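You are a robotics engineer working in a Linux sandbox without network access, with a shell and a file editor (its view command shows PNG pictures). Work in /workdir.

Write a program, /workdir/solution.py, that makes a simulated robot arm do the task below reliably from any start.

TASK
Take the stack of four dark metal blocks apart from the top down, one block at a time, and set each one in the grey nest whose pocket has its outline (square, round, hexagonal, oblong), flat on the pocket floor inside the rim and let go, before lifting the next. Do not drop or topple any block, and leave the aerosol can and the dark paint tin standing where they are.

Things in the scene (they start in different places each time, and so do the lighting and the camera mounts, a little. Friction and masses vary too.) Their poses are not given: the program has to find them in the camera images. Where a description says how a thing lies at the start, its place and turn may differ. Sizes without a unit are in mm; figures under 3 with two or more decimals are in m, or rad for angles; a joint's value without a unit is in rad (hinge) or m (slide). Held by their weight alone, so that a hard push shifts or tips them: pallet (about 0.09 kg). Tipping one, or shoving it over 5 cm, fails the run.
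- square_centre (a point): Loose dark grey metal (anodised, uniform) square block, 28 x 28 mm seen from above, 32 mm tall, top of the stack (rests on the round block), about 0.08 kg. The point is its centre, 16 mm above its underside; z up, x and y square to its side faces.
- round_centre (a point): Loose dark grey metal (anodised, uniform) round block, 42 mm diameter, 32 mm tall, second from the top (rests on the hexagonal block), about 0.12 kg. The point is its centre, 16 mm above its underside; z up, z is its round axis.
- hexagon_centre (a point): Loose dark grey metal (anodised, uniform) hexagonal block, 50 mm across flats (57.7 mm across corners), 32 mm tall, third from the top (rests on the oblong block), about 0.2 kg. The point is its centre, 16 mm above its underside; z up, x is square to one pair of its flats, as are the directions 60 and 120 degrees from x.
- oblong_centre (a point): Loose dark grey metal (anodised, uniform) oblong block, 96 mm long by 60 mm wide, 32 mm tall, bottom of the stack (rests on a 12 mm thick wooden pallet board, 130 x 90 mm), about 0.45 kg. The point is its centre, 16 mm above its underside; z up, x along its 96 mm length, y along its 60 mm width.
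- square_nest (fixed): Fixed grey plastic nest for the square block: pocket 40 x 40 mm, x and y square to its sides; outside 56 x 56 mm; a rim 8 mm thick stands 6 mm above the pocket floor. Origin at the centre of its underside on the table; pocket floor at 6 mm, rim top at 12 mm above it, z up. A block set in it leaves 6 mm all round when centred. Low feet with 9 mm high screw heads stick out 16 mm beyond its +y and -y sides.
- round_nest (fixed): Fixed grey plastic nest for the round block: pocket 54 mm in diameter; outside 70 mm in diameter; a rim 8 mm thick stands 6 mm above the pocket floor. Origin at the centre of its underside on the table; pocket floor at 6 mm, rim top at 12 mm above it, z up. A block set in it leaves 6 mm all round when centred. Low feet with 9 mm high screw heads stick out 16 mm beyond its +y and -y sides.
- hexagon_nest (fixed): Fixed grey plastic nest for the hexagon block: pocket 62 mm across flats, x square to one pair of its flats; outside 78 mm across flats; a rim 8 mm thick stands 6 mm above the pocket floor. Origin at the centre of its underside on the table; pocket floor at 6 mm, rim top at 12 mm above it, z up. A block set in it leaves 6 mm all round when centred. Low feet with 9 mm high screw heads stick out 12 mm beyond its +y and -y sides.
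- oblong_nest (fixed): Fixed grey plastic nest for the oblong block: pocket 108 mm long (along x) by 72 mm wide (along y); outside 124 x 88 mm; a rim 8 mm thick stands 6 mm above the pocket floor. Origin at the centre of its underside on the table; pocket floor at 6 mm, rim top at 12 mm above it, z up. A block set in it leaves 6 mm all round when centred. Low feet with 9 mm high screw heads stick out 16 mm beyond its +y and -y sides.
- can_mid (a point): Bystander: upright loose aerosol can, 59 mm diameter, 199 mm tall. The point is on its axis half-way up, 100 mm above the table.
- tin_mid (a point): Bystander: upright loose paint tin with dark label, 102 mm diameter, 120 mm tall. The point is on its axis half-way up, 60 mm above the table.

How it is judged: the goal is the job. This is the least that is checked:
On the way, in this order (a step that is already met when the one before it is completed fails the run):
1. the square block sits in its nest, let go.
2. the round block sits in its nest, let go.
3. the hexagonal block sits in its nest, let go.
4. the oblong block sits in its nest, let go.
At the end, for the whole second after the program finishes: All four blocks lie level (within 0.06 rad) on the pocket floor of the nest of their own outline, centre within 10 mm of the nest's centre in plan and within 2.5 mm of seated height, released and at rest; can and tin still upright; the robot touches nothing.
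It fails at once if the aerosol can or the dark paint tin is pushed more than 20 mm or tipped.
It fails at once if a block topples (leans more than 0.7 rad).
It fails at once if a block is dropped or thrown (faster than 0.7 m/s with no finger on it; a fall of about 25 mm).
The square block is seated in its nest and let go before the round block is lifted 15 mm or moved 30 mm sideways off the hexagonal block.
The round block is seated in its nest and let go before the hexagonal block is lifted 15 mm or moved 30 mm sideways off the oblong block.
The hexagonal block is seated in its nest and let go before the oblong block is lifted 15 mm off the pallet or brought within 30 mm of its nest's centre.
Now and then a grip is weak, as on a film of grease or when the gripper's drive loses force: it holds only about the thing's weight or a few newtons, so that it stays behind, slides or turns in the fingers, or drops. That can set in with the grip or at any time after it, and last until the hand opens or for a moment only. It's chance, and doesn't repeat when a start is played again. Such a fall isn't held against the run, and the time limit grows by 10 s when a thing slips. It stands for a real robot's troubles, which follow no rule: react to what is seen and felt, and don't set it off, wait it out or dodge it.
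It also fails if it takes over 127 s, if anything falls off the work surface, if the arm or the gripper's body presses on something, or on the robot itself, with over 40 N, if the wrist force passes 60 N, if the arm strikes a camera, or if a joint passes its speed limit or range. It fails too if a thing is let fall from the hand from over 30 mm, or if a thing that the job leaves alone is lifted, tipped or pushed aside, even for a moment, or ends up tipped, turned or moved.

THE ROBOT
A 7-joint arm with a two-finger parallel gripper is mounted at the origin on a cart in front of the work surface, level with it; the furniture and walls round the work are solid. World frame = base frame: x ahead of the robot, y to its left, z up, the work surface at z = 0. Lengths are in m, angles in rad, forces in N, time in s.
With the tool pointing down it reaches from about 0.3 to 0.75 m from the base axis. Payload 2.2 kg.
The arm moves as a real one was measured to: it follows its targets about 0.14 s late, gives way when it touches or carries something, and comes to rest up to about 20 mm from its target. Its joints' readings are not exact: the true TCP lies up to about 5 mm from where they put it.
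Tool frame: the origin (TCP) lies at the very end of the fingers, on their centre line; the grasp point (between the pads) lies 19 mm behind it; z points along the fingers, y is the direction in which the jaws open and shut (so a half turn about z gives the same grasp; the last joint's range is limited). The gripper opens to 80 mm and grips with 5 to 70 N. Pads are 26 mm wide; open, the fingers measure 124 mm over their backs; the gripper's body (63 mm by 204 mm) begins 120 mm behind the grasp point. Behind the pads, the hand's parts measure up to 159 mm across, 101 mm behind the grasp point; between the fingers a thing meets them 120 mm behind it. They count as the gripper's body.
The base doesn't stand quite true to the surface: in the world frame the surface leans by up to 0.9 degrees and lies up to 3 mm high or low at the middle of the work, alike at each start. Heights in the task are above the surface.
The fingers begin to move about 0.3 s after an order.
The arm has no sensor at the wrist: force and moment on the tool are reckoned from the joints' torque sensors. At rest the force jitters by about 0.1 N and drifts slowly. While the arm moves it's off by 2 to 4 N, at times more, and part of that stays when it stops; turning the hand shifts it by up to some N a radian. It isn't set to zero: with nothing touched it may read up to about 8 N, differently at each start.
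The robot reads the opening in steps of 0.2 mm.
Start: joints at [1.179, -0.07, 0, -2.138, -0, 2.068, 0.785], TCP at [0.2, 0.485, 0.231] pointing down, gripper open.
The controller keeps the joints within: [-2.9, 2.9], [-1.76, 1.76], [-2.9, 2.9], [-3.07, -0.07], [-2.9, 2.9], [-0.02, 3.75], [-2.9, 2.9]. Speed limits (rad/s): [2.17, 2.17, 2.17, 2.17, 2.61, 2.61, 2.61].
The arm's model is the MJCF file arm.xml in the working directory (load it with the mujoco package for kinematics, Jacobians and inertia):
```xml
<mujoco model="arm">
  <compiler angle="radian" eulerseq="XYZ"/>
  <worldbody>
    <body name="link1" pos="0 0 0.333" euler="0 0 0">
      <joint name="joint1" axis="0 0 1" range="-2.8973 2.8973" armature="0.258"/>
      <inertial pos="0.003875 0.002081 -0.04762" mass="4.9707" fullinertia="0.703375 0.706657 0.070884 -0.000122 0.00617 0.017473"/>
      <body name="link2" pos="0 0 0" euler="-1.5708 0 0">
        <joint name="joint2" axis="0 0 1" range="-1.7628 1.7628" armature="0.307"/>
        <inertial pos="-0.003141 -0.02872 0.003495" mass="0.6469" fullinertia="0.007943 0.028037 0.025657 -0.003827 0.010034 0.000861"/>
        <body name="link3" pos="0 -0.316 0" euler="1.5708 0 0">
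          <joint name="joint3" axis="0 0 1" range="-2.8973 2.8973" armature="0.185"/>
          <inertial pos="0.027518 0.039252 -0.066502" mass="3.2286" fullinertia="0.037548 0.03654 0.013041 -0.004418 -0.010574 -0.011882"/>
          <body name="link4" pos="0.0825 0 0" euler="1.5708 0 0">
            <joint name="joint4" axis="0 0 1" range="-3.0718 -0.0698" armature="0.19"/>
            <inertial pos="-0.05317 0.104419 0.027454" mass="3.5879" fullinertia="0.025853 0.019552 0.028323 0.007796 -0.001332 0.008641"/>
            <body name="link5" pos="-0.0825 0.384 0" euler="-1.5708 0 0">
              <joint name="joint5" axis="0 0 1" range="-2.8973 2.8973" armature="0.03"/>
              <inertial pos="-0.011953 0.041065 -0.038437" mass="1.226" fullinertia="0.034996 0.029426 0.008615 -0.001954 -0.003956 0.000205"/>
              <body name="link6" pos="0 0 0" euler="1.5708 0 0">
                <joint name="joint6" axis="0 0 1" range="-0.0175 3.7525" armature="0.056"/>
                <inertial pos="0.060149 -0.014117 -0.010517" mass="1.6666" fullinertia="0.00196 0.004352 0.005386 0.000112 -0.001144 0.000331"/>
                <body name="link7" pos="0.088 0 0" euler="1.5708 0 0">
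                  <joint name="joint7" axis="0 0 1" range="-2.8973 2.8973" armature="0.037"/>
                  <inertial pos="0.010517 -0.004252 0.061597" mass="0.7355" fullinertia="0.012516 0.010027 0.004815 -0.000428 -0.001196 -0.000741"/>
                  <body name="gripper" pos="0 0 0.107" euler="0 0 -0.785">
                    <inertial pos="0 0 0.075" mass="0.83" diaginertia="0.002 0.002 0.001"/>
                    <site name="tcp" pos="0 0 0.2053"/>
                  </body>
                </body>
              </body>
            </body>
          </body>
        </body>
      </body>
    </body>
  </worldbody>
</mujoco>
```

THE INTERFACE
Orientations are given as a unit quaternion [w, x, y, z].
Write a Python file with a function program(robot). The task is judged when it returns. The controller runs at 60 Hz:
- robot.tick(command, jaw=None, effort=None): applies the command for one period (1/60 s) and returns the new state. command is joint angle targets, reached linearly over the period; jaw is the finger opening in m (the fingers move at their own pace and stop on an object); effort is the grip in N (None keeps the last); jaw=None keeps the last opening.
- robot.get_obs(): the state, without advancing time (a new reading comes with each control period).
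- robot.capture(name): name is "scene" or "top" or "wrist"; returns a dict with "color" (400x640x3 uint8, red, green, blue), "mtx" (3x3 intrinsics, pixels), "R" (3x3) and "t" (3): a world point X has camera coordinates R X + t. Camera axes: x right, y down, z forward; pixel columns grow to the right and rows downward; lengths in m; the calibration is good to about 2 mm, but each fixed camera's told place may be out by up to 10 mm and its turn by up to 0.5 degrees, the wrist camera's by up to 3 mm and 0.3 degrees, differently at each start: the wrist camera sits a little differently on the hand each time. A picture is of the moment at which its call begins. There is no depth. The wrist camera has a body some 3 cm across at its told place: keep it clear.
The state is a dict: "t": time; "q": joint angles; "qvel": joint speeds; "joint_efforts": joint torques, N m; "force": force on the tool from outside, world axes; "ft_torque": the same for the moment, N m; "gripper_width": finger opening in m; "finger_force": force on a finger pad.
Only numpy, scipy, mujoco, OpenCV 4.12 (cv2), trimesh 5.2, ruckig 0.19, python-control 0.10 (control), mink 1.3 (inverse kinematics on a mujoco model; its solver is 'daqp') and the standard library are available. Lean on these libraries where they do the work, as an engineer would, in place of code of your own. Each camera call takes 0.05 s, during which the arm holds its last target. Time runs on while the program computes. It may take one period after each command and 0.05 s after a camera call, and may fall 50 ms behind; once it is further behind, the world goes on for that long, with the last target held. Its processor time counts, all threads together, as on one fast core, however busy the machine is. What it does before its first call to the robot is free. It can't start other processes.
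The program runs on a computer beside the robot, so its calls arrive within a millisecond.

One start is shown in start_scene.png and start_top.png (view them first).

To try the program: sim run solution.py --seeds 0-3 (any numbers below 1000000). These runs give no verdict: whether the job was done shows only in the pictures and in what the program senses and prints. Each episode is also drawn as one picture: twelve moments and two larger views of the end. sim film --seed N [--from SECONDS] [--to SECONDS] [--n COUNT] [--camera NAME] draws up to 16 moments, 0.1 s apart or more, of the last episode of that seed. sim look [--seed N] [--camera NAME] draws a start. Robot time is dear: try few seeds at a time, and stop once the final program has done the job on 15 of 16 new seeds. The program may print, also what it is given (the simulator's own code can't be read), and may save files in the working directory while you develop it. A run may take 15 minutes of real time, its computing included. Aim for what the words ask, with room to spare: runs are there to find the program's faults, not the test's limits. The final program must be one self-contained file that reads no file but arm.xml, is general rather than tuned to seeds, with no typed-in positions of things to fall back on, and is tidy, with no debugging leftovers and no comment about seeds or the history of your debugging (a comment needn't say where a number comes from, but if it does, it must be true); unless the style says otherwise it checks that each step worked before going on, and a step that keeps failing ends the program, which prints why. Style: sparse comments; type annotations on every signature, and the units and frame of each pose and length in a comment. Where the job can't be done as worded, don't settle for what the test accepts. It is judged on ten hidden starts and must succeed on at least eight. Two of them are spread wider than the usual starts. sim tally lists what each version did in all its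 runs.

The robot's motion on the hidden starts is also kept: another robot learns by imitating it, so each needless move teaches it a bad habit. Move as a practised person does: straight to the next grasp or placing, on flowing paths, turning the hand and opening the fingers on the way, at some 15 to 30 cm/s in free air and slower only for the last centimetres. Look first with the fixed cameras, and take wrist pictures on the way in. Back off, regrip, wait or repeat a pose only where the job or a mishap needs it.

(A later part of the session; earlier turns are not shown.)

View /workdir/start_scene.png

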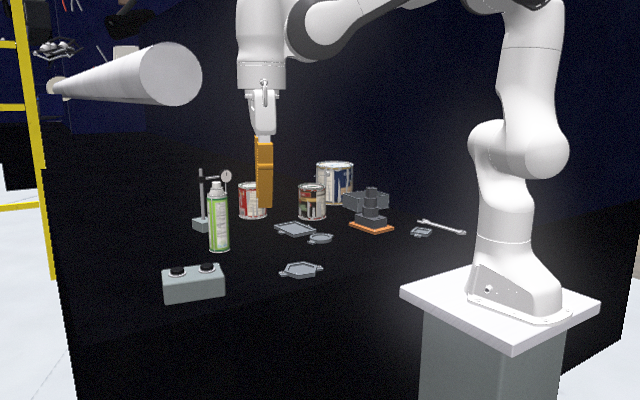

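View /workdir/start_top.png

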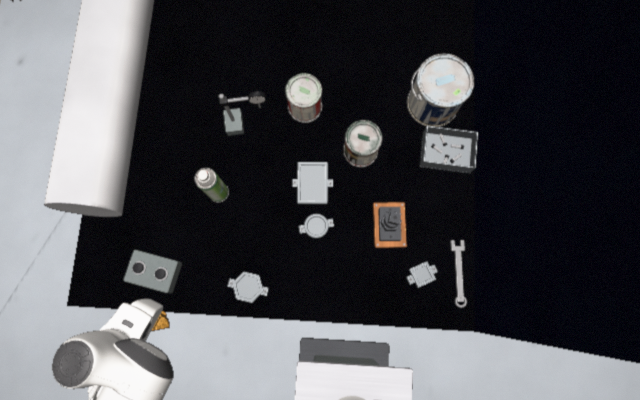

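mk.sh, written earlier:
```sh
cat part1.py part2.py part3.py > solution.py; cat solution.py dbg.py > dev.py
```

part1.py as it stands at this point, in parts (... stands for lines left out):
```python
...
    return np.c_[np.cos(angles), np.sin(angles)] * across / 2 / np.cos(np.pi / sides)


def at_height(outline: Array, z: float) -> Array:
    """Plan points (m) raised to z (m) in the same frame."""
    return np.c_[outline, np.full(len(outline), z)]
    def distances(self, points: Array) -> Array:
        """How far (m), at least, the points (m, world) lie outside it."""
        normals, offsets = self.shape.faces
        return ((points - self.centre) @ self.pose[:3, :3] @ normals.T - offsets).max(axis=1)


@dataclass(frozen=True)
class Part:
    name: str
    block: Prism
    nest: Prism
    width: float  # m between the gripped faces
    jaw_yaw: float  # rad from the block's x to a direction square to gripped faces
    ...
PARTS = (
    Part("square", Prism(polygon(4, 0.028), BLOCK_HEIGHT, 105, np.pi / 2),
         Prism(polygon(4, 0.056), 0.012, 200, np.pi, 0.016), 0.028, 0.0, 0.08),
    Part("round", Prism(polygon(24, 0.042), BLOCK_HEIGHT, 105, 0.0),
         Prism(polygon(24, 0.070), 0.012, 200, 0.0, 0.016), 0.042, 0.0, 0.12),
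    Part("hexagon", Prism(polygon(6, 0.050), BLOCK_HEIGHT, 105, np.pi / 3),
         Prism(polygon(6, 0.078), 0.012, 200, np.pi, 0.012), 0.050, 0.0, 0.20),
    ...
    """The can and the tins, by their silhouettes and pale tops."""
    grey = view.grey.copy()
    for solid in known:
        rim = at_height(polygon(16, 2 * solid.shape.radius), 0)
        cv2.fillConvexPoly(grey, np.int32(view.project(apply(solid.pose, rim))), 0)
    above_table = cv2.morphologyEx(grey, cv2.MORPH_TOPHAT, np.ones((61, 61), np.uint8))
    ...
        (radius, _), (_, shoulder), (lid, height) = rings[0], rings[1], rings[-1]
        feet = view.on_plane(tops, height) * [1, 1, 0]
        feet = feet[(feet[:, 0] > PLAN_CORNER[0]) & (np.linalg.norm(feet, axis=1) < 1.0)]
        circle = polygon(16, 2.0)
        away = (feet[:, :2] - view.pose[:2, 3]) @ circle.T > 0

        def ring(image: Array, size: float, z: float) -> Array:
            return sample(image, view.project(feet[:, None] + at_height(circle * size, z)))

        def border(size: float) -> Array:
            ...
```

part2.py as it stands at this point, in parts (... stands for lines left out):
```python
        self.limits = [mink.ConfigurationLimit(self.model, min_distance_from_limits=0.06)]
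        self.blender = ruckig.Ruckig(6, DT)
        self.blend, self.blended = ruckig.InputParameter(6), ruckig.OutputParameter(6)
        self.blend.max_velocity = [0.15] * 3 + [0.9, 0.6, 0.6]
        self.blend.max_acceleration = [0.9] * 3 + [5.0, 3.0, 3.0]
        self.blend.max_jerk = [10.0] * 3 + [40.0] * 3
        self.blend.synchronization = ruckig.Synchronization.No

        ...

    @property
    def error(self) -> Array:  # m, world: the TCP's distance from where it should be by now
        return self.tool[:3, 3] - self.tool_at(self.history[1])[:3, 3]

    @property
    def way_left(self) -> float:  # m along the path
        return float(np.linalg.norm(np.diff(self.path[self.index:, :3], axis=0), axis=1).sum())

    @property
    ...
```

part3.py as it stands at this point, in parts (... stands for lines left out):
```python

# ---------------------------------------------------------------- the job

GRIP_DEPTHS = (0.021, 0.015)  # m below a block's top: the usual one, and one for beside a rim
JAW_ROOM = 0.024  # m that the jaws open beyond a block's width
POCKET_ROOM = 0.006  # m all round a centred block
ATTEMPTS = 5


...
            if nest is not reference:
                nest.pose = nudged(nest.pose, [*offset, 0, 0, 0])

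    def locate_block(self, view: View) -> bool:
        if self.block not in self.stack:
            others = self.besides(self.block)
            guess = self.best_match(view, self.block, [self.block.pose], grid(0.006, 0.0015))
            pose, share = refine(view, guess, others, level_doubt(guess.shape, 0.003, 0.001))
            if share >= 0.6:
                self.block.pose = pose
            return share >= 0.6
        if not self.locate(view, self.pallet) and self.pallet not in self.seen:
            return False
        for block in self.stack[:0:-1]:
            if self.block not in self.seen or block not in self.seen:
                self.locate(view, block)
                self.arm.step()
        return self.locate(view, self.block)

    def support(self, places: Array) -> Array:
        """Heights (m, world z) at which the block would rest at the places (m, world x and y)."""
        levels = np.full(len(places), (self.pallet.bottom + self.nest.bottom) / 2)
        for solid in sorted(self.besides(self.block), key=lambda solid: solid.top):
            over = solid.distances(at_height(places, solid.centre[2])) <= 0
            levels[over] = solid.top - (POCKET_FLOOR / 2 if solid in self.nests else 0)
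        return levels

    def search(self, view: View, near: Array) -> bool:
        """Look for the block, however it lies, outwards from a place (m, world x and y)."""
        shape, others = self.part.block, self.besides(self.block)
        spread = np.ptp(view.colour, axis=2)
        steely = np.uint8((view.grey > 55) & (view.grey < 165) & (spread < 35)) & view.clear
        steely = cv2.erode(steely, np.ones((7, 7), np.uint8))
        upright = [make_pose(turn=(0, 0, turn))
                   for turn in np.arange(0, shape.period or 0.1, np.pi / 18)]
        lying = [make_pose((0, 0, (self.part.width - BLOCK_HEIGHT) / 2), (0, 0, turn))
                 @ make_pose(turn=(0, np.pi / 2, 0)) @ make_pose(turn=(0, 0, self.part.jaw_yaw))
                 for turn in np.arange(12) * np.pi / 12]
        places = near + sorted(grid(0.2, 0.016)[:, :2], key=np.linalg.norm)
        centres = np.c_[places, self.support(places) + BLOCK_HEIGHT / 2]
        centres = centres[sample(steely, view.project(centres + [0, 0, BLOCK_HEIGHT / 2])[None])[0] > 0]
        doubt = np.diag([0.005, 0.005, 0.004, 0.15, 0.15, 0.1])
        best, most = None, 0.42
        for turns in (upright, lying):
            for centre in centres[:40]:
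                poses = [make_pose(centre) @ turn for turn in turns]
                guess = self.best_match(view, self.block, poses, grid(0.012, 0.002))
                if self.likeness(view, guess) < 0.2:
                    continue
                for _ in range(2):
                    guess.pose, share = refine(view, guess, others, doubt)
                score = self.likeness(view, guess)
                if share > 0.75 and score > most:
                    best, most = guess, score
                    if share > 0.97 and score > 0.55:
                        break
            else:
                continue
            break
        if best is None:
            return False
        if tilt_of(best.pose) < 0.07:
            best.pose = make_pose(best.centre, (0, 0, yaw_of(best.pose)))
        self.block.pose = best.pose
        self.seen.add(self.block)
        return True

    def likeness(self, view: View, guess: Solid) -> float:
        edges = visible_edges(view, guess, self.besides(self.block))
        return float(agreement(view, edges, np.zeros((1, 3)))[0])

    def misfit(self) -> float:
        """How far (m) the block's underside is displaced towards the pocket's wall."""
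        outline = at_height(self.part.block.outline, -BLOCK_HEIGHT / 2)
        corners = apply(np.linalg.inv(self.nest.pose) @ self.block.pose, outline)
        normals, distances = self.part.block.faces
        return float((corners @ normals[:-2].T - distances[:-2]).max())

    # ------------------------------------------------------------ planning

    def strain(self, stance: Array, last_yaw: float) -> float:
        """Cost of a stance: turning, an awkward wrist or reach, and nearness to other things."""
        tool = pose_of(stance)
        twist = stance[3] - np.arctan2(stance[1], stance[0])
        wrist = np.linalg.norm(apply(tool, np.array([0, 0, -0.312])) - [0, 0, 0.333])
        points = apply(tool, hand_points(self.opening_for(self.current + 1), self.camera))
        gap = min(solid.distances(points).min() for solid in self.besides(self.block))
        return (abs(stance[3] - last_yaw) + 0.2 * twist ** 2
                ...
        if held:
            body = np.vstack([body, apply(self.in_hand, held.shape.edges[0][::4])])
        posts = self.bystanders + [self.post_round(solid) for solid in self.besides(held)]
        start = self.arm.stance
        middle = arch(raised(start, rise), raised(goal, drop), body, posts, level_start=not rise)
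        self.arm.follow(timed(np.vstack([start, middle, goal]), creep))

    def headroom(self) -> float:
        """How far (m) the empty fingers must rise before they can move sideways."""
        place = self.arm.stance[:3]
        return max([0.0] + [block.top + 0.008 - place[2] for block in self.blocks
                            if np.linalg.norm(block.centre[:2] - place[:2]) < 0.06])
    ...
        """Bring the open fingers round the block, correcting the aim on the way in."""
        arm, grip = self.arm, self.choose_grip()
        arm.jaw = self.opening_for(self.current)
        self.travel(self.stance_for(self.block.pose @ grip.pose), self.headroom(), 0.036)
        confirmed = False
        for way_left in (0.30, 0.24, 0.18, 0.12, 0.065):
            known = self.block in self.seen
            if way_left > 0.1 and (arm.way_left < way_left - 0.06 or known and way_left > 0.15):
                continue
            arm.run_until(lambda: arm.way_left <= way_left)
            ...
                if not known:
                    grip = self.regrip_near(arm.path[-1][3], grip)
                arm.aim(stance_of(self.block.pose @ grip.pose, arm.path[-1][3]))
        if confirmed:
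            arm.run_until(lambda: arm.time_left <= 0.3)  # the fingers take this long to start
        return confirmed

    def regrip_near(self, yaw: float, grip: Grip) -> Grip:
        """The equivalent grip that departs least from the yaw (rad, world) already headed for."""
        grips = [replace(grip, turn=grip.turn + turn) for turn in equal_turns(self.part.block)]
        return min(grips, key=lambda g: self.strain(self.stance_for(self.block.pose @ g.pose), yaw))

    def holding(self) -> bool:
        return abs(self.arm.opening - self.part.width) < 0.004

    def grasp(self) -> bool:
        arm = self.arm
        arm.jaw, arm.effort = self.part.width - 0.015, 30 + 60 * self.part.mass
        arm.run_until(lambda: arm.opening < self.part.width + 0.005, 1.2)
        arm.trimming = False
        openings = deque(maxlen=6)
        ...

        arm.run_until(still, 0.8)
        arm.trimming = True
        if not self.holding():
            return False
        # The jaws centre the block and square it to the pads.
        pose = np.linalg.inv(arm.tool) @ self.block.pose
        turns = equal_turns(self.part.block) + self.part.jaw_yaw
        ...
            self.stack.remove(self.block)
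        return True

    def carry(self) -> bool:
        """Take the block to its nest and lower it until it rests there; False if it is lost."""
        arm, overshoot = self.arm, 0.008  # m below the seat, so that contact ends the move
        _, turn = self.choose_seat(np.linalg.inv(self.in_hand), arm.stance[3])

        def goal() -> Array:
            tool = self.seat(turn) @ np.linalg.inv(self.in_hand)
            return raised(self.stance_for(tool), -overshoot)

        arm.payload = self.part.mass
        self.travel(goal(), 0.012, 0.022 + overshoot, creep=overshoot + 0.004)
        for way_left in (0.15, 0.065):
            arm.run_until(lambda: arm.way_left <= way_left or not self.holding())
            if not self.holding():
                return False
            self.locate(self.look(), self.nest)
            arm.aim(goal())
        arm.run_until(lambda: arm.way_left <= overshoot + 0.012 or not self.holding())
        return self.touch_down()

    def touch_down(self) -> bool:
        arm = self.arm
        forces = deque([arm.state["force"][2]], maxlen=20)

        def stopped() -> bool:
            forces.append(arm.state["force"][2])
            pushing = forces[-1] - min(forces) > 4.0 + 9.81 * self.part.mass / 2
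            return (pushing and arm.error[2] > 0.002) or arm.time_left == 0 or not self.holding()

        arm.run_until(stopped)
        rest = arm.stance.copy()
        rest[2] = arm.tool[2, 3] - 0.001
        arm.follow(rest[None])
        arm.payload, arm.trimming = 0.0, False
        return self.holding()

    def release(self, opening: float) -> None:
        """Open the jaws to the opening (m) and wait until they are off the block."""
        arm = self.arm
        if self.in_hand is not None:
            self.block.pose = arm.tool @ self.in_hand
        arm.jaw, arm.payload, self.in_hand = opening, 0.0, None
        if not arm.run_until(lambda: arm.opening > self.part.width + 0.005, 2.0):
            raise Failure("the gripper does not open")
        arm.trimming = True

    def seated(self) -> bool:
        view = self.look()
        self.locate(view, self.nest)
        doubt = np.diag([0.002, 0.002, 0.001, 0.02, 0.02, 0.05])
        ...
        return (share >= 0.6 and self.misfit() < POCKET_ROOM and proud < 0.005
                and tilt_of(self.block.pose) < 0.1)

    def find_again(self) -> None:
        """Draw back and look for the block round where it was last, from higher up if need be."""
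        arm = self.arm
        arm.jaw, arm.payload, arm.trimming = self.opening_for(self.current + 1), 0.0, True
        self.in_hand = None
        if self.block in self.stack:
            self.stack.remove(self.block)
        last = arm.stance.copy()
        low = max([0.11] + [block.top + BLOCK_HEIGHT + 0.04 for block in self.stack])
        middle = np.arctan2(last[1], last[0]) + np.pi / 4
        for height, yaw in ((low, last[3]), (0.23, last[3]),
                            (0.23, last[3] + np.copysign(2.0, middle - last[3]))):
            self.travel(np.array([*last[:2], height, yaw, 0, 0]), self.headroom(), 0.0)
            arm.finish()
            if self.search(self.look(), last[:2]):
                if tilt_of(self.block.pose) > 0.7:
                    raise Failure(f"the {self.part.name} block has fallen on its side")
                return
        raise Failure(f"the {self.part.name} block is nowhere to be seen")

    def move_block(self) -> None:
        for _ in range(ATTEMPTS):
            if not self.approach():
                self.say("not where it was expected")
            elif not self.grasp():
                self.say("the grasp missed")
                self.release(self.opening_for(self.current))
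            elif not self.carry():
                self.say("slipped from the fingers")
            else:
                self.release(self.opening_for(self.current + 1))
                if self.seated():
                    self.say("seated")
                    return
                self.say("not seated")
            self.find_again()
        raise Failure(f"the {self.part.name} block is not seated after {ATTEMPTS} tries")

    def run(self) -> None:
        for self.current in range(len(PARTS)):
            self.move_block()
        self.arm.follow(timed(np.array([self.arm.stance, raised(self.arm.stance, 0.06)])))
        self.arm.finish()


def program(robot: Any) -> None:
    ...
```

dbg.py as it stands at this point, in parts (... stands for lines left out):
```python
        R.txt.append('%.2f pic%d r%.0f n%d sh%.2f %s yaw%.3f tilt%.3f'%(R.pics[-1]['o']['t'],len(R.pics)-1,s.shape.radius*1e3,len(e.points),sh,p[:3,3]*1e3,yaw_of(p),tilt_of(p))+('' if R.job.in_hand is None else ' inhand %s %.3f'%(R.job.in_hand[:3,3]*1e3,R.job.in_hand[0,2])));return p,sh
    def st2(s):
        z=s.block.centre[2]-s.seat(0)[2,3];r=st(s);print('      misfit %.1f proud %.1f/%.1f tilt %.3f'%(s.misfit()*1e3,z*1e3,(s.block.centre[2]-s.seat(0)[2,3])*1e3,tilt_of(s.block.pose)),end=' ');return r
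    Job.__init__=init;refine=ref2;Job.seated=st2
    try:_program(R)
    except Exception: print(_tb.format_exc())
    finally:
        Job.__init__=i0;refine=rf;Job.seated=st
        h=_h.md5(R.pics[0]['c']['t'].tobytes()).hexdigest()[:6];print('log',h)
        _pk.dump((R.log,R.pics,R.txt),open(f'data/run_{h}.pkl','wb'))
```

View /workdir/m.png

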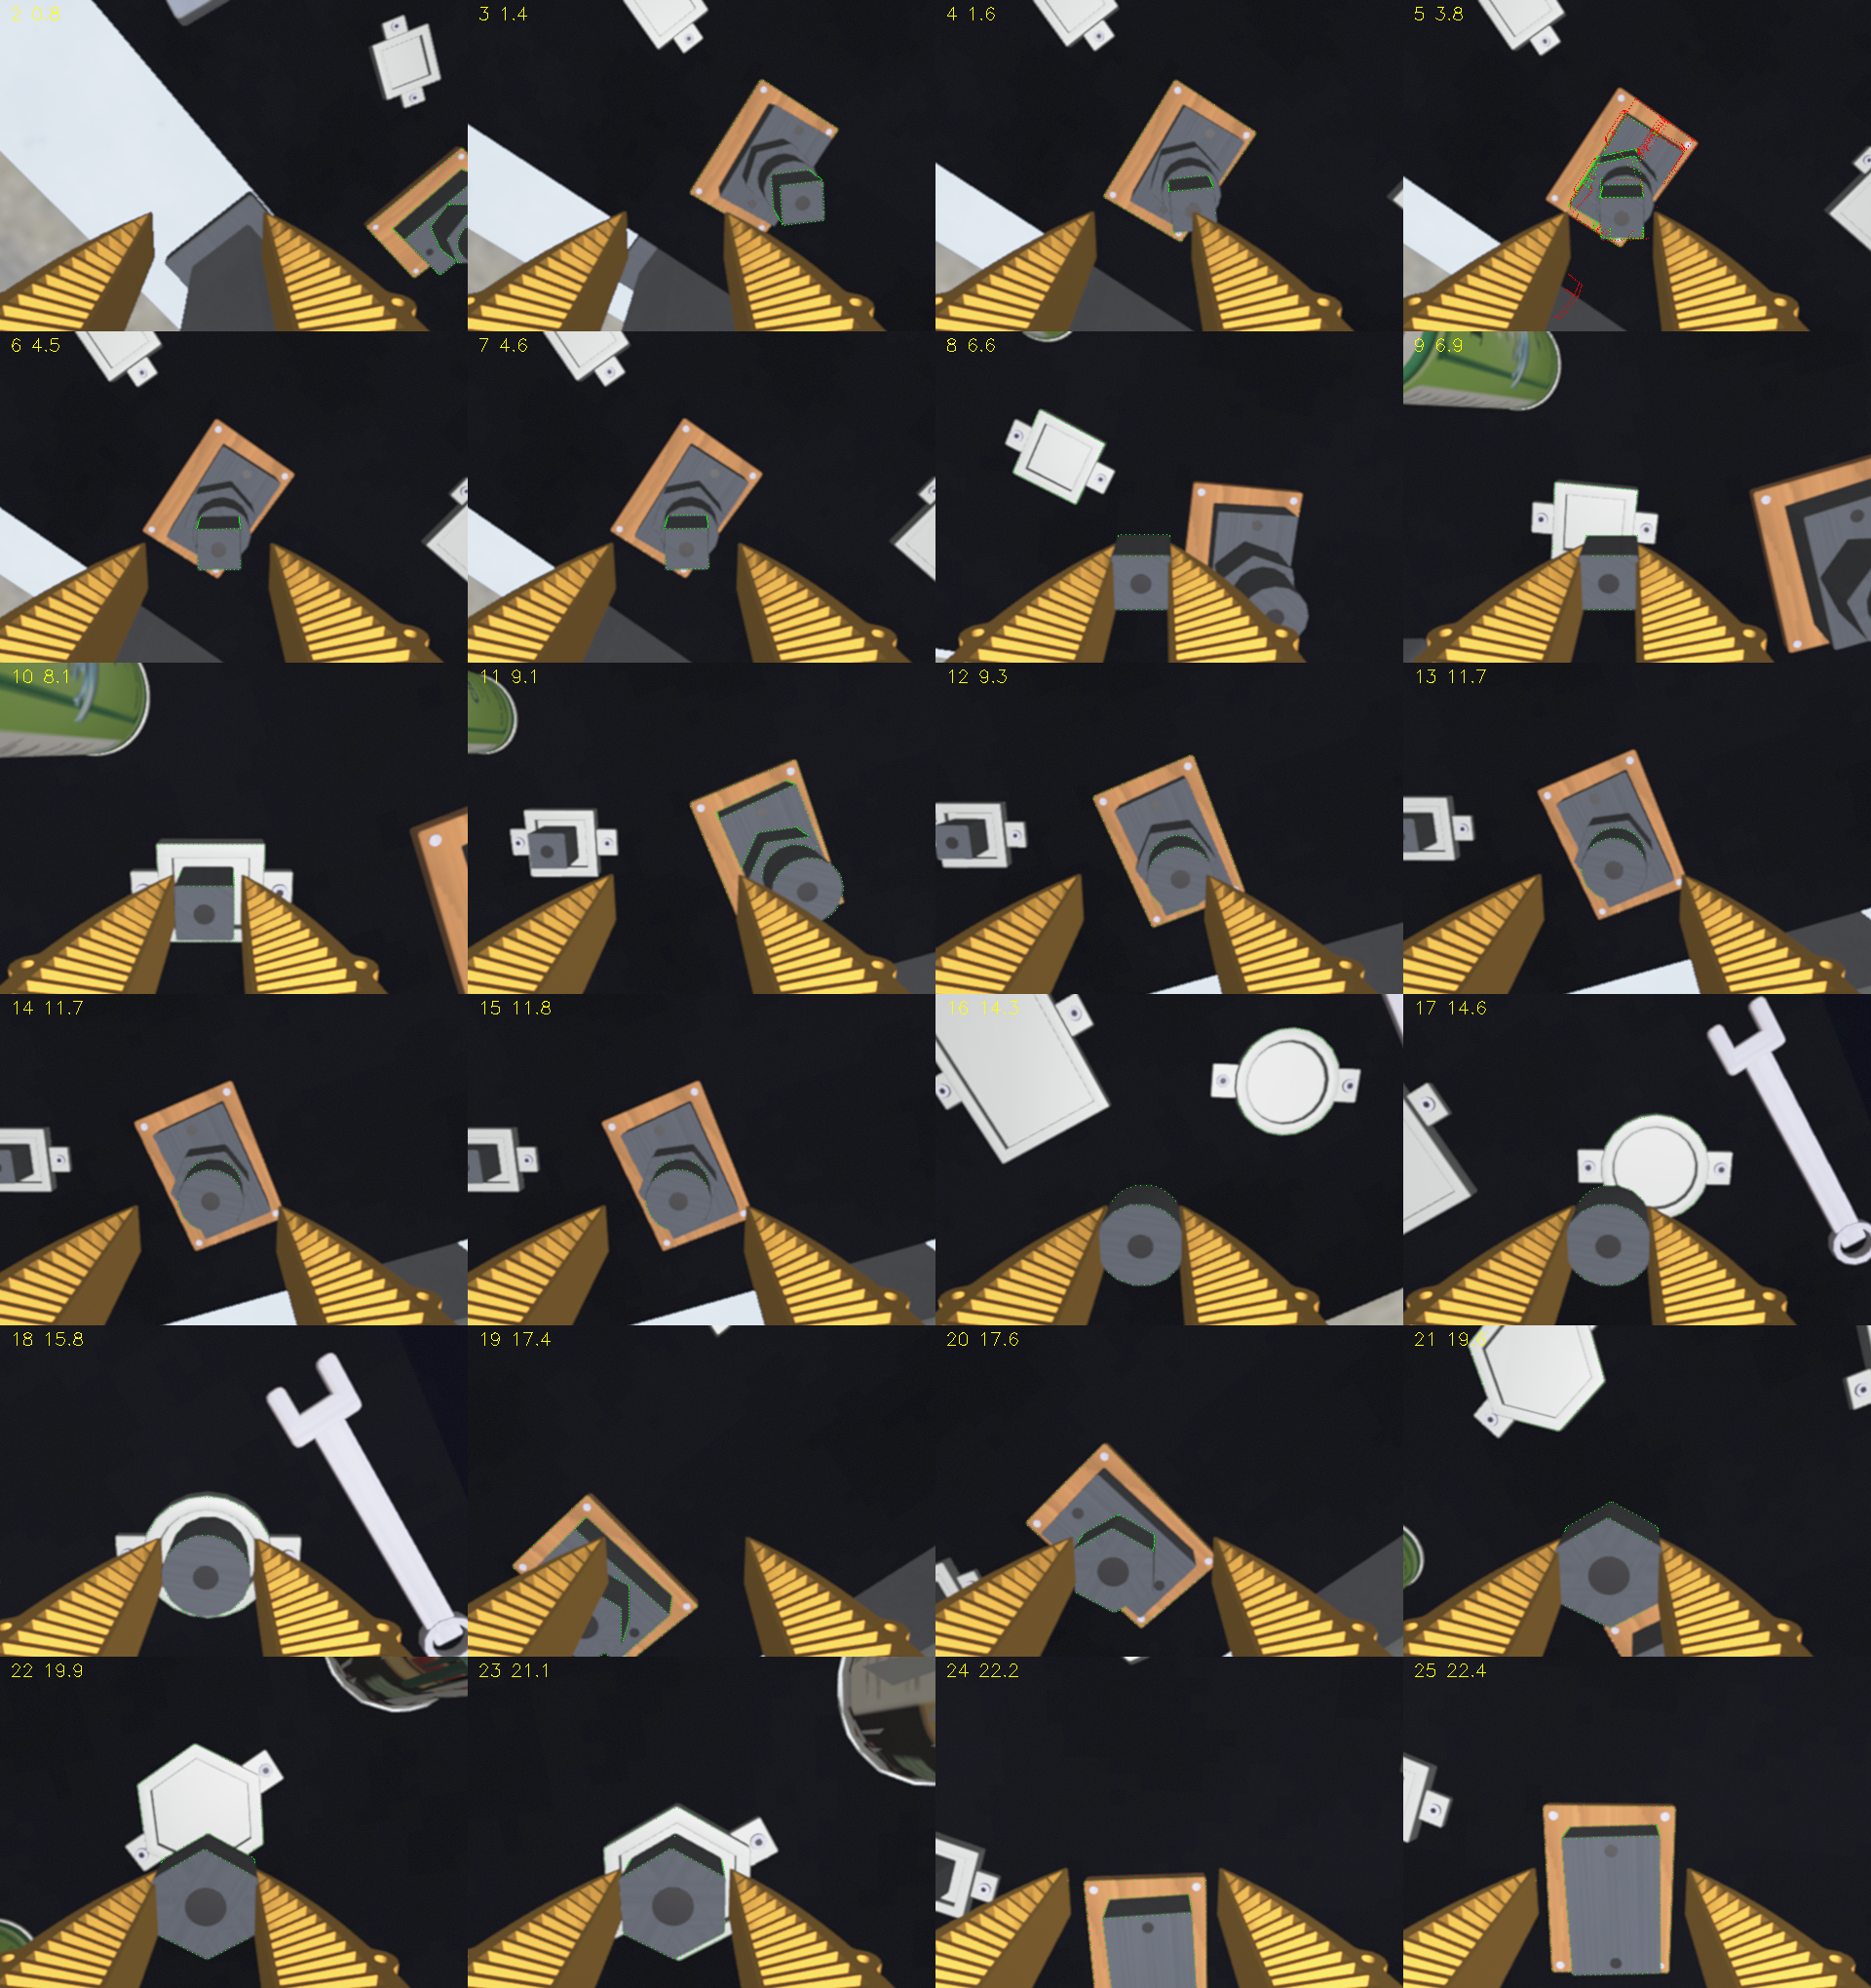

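```bash
cd /workdir; python - <<'E'
s=open('part1.py').read()
s=s.replace('''def at_height(''','''def circle(diameter: float) -> Array:
    """Anticlockwise points (m) about the centre; diameter in m."""
    return polygon(24, diameter * np.cos(np.pi / 24))


def at_height(''',1).replace("polygon(24, 0.042)","circle(0.042)").replace("polygon(24, 0.070)","circle(0.070)")
s=s.replace("polygon(16, 2 * solid.shape.radius)","circle(2 * solid.shape.radius)").replace("        circle = polygon(16, 2.0)\n","").replace("@ circle.T","@ circle(1.0).T").replace("circle * size","circle(2 * size)")
s=s.replace('''def grid(''','''def discount(view: View, scene: list[Solid]) -> None:
    """Blank out the edges that the known solids account for, so that no search latches on them."""
    for solid in scene:
        edges = visible_edges(view, solid, [other for other in scene if other is not solid])
        if len(edges.points):
            offsets, found = edge_offsets(view.light, view, edges, 2)
            for pixel in (view.project(edges.points) + offsets[:, None] * edges.rising)[found]:
                cv2.circle(view.slope, np.int32(pixel.round()), 3, (0, 0), -1)


def grid(''')
open('part1.py','w').write(s)

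s=open('part2.py').read()
s=s.replace('''    @property
    def way_left''','''    @property
    def halt(self) -> Array:
        """The stance at which the hand would come to rest if it braked now."""
        return self.stance + self.velocity * (
            0.04 + np.abs(self.velocity) / self.blend.max_acceleration / 2)

    @property
    def way_left''').replace("max_velocity = [0.15] * 3 + [0.9, 0.6, 0.6]","max_velocity = [CRUISE] * 3 + [0.9, 0.6, 0.6]").replace("max_acceleration = [0.9] * 3","max_acceleration = [1.2] * 3").replace("max_jerk = [10.0] * 3","max_jerk = [15.0] * 3")
s=s.replace("self.tool_at(self.history[1])[:3, 3]","self.tool_at(self.history[0])[:3, 3]") if 0 else s
open('part2.py','w').write(s)

s=open('part3.py').read()
s=s.replace("(0.021, 0.015)","(0.020, 0.015)").replace("ATTEMPTS = 5","RIM = 0.008  # m, thickness\nATTEMPTS = 6")
a=s.index("    def locate_block");b=s.index("    def misfit")
s=s[:a]+'''    def locate_block(self, view: View) -> bool:
        if self.block not in self.stack:
            others = self.besides(self.block)
            guess = self.best_match(view, self.block, [self.block.pose], grid(0.006, 0.0015))
            pose, share = refine(view, guess, others, level_doubt(guess.shape, 0.003, 0.0002))
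            if share >= 0.6:
                self.block.pose = pose
            return share >= 0.6
        if not self.locate(view, self.pallet) and self.pallet not in self.seen:
            return False
        for block in self.stack[:0:-1]:
            if block not in self.seen:
                self.locate(view, block)
                self.arm.step()
        return self.locate(view, self.block)

    def support(self, places: Array) -> Array:
        """Heights (m, world z) of whatever lies uppermost at the places (m, world x and y)."""
        fixtures = [solid for solid in (self.pallet, *self.nests) if solid in self.seen]
        fixtures = fixtures or [self.pallet]
        nearness = np.array([1 / (np.square(places - solid.centre[:2]).sum(axis=1) + 1e-4)
                             for solid in fixtures])
        levels = [solid.bottom for solid in fixtures] @ nearness / nearness.sum(axis=0)
        for solid in sorted(self.besides(self.block), key=lambda solid: solid.top):
            outside = solid.plan_distances(places)
            levels[outside <= 0] = solid.top
            if solid in self.nests:
                levels[outside < -RIM] = solid.bottom + POCKET_FLOOR
        return levels

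    def hovering(self, guess: Solid) -> float:
        """How far (m) the block would have to sink to rest on something."""
        shape = guess.shape
        points = np.vstack([shape.corners * [size, size, 1] for size in (0, 0.3, 0.6)])
        points = apply(guess.pose, np.vstack([points, shape.edges[0] * [0.9, 0.9, 1]]))
        return float((points[:, 2] - self.support(points[:, :2])).min())

    def settle(self, view: View, guess: Solid) -> float:
        """Fit a guess at the loose block and rest it on its support; returns a score up to 1."""
        others = self.besides(self.block)
        doubt = np.diag([0.005, 0.005, 0.004, 0.15, 0.15, 0.1])
        for _ in range(3):
            guess.pose, share = refine(view, guess, others, doubt)
            if share < 0.4:
                return 0.0
        if tilt_of(guess.pose) < 0.06:
            guess.pose = make_pose(guess.centre, (0, 0, yaw_of(guess.pose)))
        gap, sight = self.hovering(guess), guess.centre - view.pose[:3, 3]
        if share < 0.7 or abs(gap) > 0.015:
            return 0.0
        guess.pose = nudged(guess.pose, [*(-gap * sight / sight[2]), 0, 0, 0])
        return float(agreement(view, visible_edges(view, guess, others), np.zeros((1, 3)))[0])

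    def search(self, view: View, near: Array, reach: float) -> bool:
        """Look for the block, however it lies, within reach (m) of a place (m, world x and y)."""
        for solid in (self.pallet, *self.nests):
            self.locate(view, solid)
        discount(view, self.besides(self.block))
        steely = (view.grey > 50) & (view.grey < 175) & (np.ptp(view.colour, axis=2) < 40)
        steely = cv2.erode(np.uint8(steely) & view.clear, np.ones((7, 7), np.uint8))
        places = near + sorted(grid(reach, 0.014)[:, :2], key=np.linalg.norm)
        tops = np.c_[places, self.support(places) + BLOCK_HEIGHT]
        tops = tops[sample(steely, view.project(tops)[None])[0] > 0][:80]
        upright = [make_pose((0, 0, -BLOCK_HEIGHT / 2), (0, 0, turn))
                   for turn in np.arange(0, self.part.block.period or 0.1, np.pi / 18)]
        lying = [make_pose((0, 0, self.part.width / 2 - BLOCK_HEIGHT), (0, 0, turn))
                 @ make_pose(turn=(0, np.pi / 2, 0)) @ make_pose(turn=(0, 0, self.part.jaw_yaw))
                 for turn in np.arange(12) * np.pi / 12]
        best, most = None, 0.3
        for attitudes, top in product((upright, lying), tops):
            poses = [make_pose(top) @ attitude for attitude in attitudes]
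            guess = self.best_match(view, self.block, poses, grid(0.010, 0.002))
            score = self.settle(view, guess) - (0.05 if attitudes is lying else 0)
            if score > most:
                best, most = guess, score
            if most > 0.45:
                break
        if best:
            self.block.pose = best.pose
            self.seen.add(self.block)
        return best is not None

'''+s[b:]
s=s.replace("        start = self.arm.stance\n","        start = self.arm.halt\n").replace("place = self.arm.stance[:3]","place = self.arm.halt[:3]")
s=s.replace('''        self.travel(self.stance_for(self.block.pose @ grip.pose), self.headroom(), 0.036)
''','''        goal = self.stance_for(self.block.pose @ grip.pose)
        if np.all(np.abs(goal - arm.stance) < [0.005, 0.005, 1.0, 0.12, 0.3, 0.12]):
            arm.follow(timed(np.array([arm.halt, goal])))
        else:
            self.travel(goal, self.headroom(), 0.036)
''')
s=s.replace("arm.way_left < way_left - 0.06","arm.way_left < way_left - 0.02")
a=s.index("    def holding");b=s.index("    def grasp")
s=s[:a]+'''    def holding(self) -> bool:
        return -0.008 < self.arm.opening - self.part.width < 0.003

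    def firm(self) -> bool:
        return self.holding() and self.arm.state["finger_force"] > self.arm.effort / 2

'''+s[b:]
s=s.replace("30 + 60 * self.part.mass","22 + 60 * self.part.mass")
s=s.replace('''        if not self.holding():
            return False
        # The jaws''','''        if not self.firm():
            return False
        # The jaws''')
a=s.index("    def carry");b=s.index("    def touch_down")
s=s[:a]+'''    def carry(self) -> bool:
        """Take the block to its nest and lower it until it rests; False if the grip fails."""
        arm, origin = self.arm, self.arm.stance
        _, turn = self.choose_seat(np.linalg.inv(self.in_hand), origin[3])

        def goal() -> Array:
            tool = self.seat(turn) @ np.linalg.inv(self.in_hand)
            return raised(self.stance_for(tool), -OVERSHOOT)

        arm.payload = self.part.mass
        self.travel(goal(), 0.012, OVERSHOOT + 0.022, creep=OVERSHOOT + 0.004)
        for way_left in (0.15, 0.065):
            arm.run_until(lambda: arm.way_left <= way_left or not self.firm())
            if not self.holding():
                return False
            if not self.firm() and arm.way_left > 0.10:
                self.set_down(origin)
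                return False
            self.locate(self.look(), self.nest)
            arm.aim(goal())
        if self.nest not in self.seen:
            self.set_down(origin)
            return False
        return self.touch_down()

    def set_down(self, origin: Array) -> None:
        """Put the block down at once: back at the origin stance if near, else on bare table."""
        arm, goal = self.arm, origin
        if np.linalg.norm((arm.halt - origin)[:2]) > 0.04:
            places = arm.halt[:2] + grid(0.15, 0.01)[:, :2]
            gaps = [solid.plan_distances(places) - solid.shape.feet
                    for solid in self.besides(self.block)]
            gaps += [np.linalg.norm(places - post.place, axis=1) - post.radius - 0.08
                     for post in self.bystanders]
            work = cv2.convexHull(np.float32([solid.centre[:2] + corner
                                              for solid in (self.pallet, *self.nests)
                                              for corner in circle(0.06)]))
            astray = [max(0.0, -cv2.pointPolygonTest(work, place, True)) for place in places]
            crowding = np.maximum(self.part.block.radius + 0.012 - np.min(gaps, axis=0), 0)
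            cost = np.linalg.norm(places - arm.halt[:2], axis=1) + 10 * (crowding + astray)
            place = places[cost.argmin()]
            hang = arm.tool[2, 3] - Solid(self.part.block, arm.tool @ self.in_hand).bottom
            goal = np.array([*place, self.support(place[None])[0] + hang, *arm.halt[3:]])
        drop = np.clip(arm.halt[2] - goal[2], 0, 0.008)
        self.travel(raised(goal, -OVERSHOOT), 0.0, OVERSHOOT + drop, creep=OVERSHOOT)
        self.touch_down()

'''+s[b:]
s=s.replace('''        arm = self.arm
        forces = deque''','''        """End the descent when the block is felt to rest; False if it has left the fingers."""
        arm = self.arm
        arm.run_until(lambda: arm.way_left <= OVERSHOOT + 0.012 or self.blocked()
                      or not self.holding())
        forces = deque''')
s=s.replace('''    def holding(self)''','''    def blocked(self) -> bool:
        return self.arm.error[2] > 0.010

    def holding(self)''')
s=s.replace("return (pushing and arm.error[2] > 0.002) or arm.time_left == 0 or not self.holding()","return (pushing and arm.error[2] > 0.002 or self.blocked() or arm.time_left == 0\n                    or not self.holding())")
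s=s.replace("RIM = ","OVERSHOOT = 0.008  # m by which a descent is aimed too low, so that contact ends it\nRIM = ")
s=s.replace('''        if confirmed:
            arm.run_until(lambda: arm.time_left <= 0.3)  # the fingers take this long to start
        return confirmed
''','''        if confirmed:
            arm.run_until(lambda: arm.time_left <= JAW_DELAY or self.blocked())
        return confirmed and not self.blocked()
''').replace("POCKET_ROOM = ","JAW_DELAY = 0.3  # s\nPOCKET_ROOM = ")
a=s.index("    def find_again");b=s.index("    def run(self")
s=s[:a]+'''    def find_again(self) -> None:
        """Let go and look for the block round where it was last, drawing back as far as needed."""
        arm, at_hand = self.arm, self.holding()
        arm.follow(arm.halt[None])
        if at_hand:
            self.release(self.opening_for(self.current))
            arm.run_until(lambda: arm.opening > arm.jaw - 0.004, 1.0)
        arm.jaw, arm.payload, arm.trimming = self.opening_for(self.current), 0.0, True
        self.in_hand = None
        if self.block in self.stack:
            self.stack.remove(self.block)
        last = arm.halt
        found = at_hand and self.search(self.look(), self.block.centre[:2], 0.014)
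        low = max([0.10] + [block.top + BLOCK_HEIGHT + 0.03 for block in self.stack])
        swing = np.copysign(1.8, np.arctan2(last[1], last[0]) + np.pi / 4 - last[3])
        for height, yaw in ((low, last[3]), (0.23, last[3]), (0.23, last[3] + swing)):
            if not found:
                self.travel(np.array([*last[:2], height, yaw, 0, 0]), self.headroom(), 0.0)
                arm.finish()
                found = self.search(self.look(), last[:2], 0.25)
        if not found:
            raise Failure(f"the {self.part.name} block is nowhere to be seen")
        if tilt_of(self.block.pose) > 0.7:
            raise Failure(f"the {self.part.name} block has fallen on its side")

    def move_block(self) -> None:
        for attempt in range(ATTEMPTS):
            if attempt:
                self.find_again()
            if not self.approach():
                self.say("not reached")
            elif not self.grasp():
                self.say("no firm grip")
            elif not self.carry():
                self.say("put down on the way" if self.holding() else "slipped from the fingers")
            else:
                self.release(self.opening_for(self.current + 1))
                if self.seated():
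                    self.say("seated")
                    return
                self.say("not seated")
        raise Failure(f"the {self.part.name} block is not seated after {ATTEMPTS} tries")

'''+s[b:]
s=s.replace('''                self.find_again()
            if not self.approach''','''                self.find_again()
                if self.misfit() < POCKET_ROOM and self.seated():
                    self.say("seated")
                    return
            if not self.approach''')
open('part3.py','w').write(s)

s=open('dbg.py').read()
s=s.replace("    Job.__init__=init;","""    se=Job.search;sl=Job.settle;sc=[]
    def sl2(s,v,g):
        global refine
        refine=rf;r=sl(s,v,g);refine=ref2;sc.append((round(r,2),round(tilt_of(g.pose),2)));return r
    def se2(s,v,*a):
        sc.clear();r=se(s,v,*a);print('      search',r,len(sc),sorted(sc)[::-1][:4],s.block.centre*1e3)
        R.pics[-1]['fits'].append((v.project(visible_edges(v,s.block,s.besides(s.block)).points),float(r)));return r
    Job.search=se2;Job.settle=sl2
    Job.__init__=init;""").replace("Job.seated=st\n","""Job.seated=st;Job.search=se;Job.settle=sl
        E=np.array([l[4] for l in R.log]);print('maxerr',np.abs(E).max(0)*1e3,end=' ')
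""")
open('dbg.py','w').write(s)
s=open('part1.py').read()
s=s.replace('''- offsets).max(axis=1)
''','''- offsets).max(axis=1)

    def plan_distances(self, places: Array) -> Array:
        """The same for a level solid seen from above (m, world x and y); negative inside."""
        normals, offsets = self.shape.faces
        local = (places - self.centre[:2]) @ self.pose[:2, :2]
        return (local @ normals[:-2, :2].T - offsets[:-2]).max(axis=1)
''',1)
open('part1.py','w').write(s)
E
sh mk.sh; sim run dev.py --seeds 0-4;  sim run dev.py --seeds 10
```

```text
seed 0: ran (27.94 s, 0.21 s of it while the program computed)
  peaks (forces smoothed over 0.04 s; joint_speed as a share of its limit): {'wrist_N': 9.85, 'joint_speed': 0.49}
  printed:
          misfit 1.2 proud -3.3/-2.4 tilt 0.012   7.1 s  square block: seated
     11.8 s  round block: put down on the way
          search True 1 [(0.68, 0.0)] [ 544.9 -162.9   15. ]
          misfit 2.0 proud -0.9/-1.6 tilt 0.006  15.1 s  round block: seated
          misfit 0.7 proud -1.3/-1.5 tilt 0.002  20.1 s  hexagon block: seated
          misfit 1.2 proud -1.2/-0.8 tilt 0.007  25.8 s  oblong block: seated
    maxerr [6.1 6.3 6.6] log 6588cd
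seed 1: ran (23.59 s, 0.19 s of it while the program computed)
  peaks (forces smoothed over 0.04 s; joint_speed as a share of its limit): {'wrist_N': 8.64, 'joint_speed': 0.48}
  printed:
          misfit 1.7 proud -2.2/-1.9 tilt 0.010   6.1 s  square block: seated
          misfit 1.1 proud -1.0/-1.1 tilt 0.000  10.9 s  round block: seated
          misfit 0.7 proud -1.5/-1.3 tilt 0.009  15.9 s  hexagon block: seated
          misfit 0.6 proud -0.9/-0.4 tilt 0.010  21.4 s  oblong block: seated
    maxerr [4.7 6.6 5.3] log c1a058
seed 2: ran (35.63 s, 0.23 s of it while the program computed)
  peaks (forces smoothed over 0.04 s; joint_speed as a share of its limit): {'wrist_N': 13.3, 'joint_speed': 0.55}
  printed:
      5.6 s  square block: put down on the way
          search True 1 [(0.66, 0.0)] [602.7 -84.8  12.9]
          misfit 1.7 proud -3.1/-3.3 tilt 0.019   8.8 s  square block: seated
          misfit 1.3 proud -0.7/-0.7 tilt 0.004  13.6 s  round block: seated
     18.8 s  hexagon block: put down on the way
          search True 1 [(0.73, 0.0)] [ 612.4 -106.3   12.8]
     22.0 s  hexagon block: put down on the way
          search True 1 [(0.73, 0.0)] [ 601.  -115.9   12.7]
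          misfit 1.7 proud -2.0/-1.0 tilt 0.012  25.2 s  hexagon block: seated
     30.1 s  oblong block: put down on the way
          search True 1 [(0.76, 0.0)] [449.7 239.8  12.8]
          misfit 0.5 proud -1.9/-0.2 tilt 0.005  33.4 s  oblong block: seated
    maxerr [5.7 6.9 6.5] log 8c1bb6
seed 3: ran (35.23 s, 0.25 s of it while the program computed)
  peaks (forces smoothed over 0.04 s; joint_speed as a share of its limit): {'wrist_N': 9.16, 'joint_speed': 0.68}
  printed:
          misfit 1.5 proud -1.3/-1.4 tilt 0.009   5.5 s  square block: seated
      9.2 s  round block: put down on the way
          search True 1 [(0.66, 0.0)] [408.7 248.   89.4]
     12.0 s  round block: put down on the way
          search True 1 [(0.67, 0.0)] [408.3 248.2  89.7]
     15.5 s  round block: put down on the way
          search True 1 [(0.69, 0.0)] [546.4  69.9  14.4]
     19.4 s  round block: put down on the way
          search True 1 [(0.68, 0.0)] [403.  160.6  14.3]
          misfit 0.9 proud -1.3/-1.9 tilt 0.002  23.5 s  round block: seated
          misfit 1.5 proud -0.5/-0.6 tilt 0.015  27.8 s  hexagon block: seated
          misfit 1.0 proud -0.8/-0.3 tilt 0.004  33.0 s  oblong block: seated
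    maxerr [6.2 5.7 6.7] log 384290
seed 4: ran (28.23 s, 0.15 s of it while the program computed)
  peaks (forces smoothed over 0.04 s; joint_speed as a share of its limit): {'wrist_N': 10.43, 'joint_speed': 0.44}
  printed:
          misfit 0.8 proud -0.6/-1.7 tilt 0.002   5.8 s  square block: seated
          misfit 1.1 proud -0.2/-0.8 tilt 0.003  10.9 s  round block: seated
     15.4 s  hexagon block: put down on the way
          search True 1 [(0.75, 0.0)] [477.5 233.8  10.2]
          misfit 1.2 proud 0.4/0.5 tilt 0.006  18.6 s  hexagon block: seated
     22.8 s  oblong block: put down on the way
          search True 1 [(0.75, 0.0)] [449.8 188.8  11.7]
          misfit 1.2 proud -0.5/-0.6 tilt 0.014  26.1 s  oblong block: seated
    maxerr [5.8 6.3 6.3] log e26a44
seed 0 drawn, picture: /workdir/pics/film_20_0.png
seed 1 drawn, picture: /workdir/pics/film_20_1.png
seed 2 drawn, picture: /workdir/pics/film_20_2.png
seed 3 drawn, picture: /workdir/pics/film_20_3.png
seed 4 drawn, picture: /workdir/pics/film_20_4.png
5 run
seed 10: ran (43.38 s, 0.19 s of it while the program computed)
  peaks (forces smoothed over 0.04 s; joint_speed as a share of its limit): {'wrist_N': 9.32, 'joint_speed': 0.68}
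  printed:
          misfit 1.0 proud -5.4/-4.8 tilt 0.020   5.5 s  square block: seated
      8.3 s  round block: put down on the way
          search True 1 [(0.64, 0.0)] [568.3 316.9  85.4]
     12.7 s  round block: put down on the way
          search True 1 [(0.68, 0.0)] [558.4  99.8   9.8]
     16.5 s  round block: put down on the way
          search True 1 [(0.68, 0.0)] [404.6 162.5  10.3]
          misfit 0.8 proud -0.8/-1.5 tilt 0.005  20.5 s  round block: seated
     25.7 s  hexagon block: put down on the way
          search True 1 [(0.74, 0.0)] [622.4 -62.7  10.4]
     29.8 s  hexagon block: put down on the way
          search True 1 [(0.68, 0.0)] [623.9 -64.4  10.4]
     32.8 s  hexagon block: put down on the way
          search True 1 [(0.68, 0.0)] [624.1 -65.5  10.4]
     35.9 s  hexagon block: put down on the way
          search True 1 [(0.68, 0.0)] [624.3 -63.8  10.4]
     38.9 s  hexagon block: put down on the way
          search True 1 [(0.68, 0.0)] [624.1 -65.1  10.4]
     42.0 s  hexagon block: put down on the way
    stopped: the hexagon block is not seated after 6 tries
    maxerr [5.8 6.3 6.8] log 501530
seed 10 drawn, picture: /workdir/pics/film_21_10.png
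1 run
```

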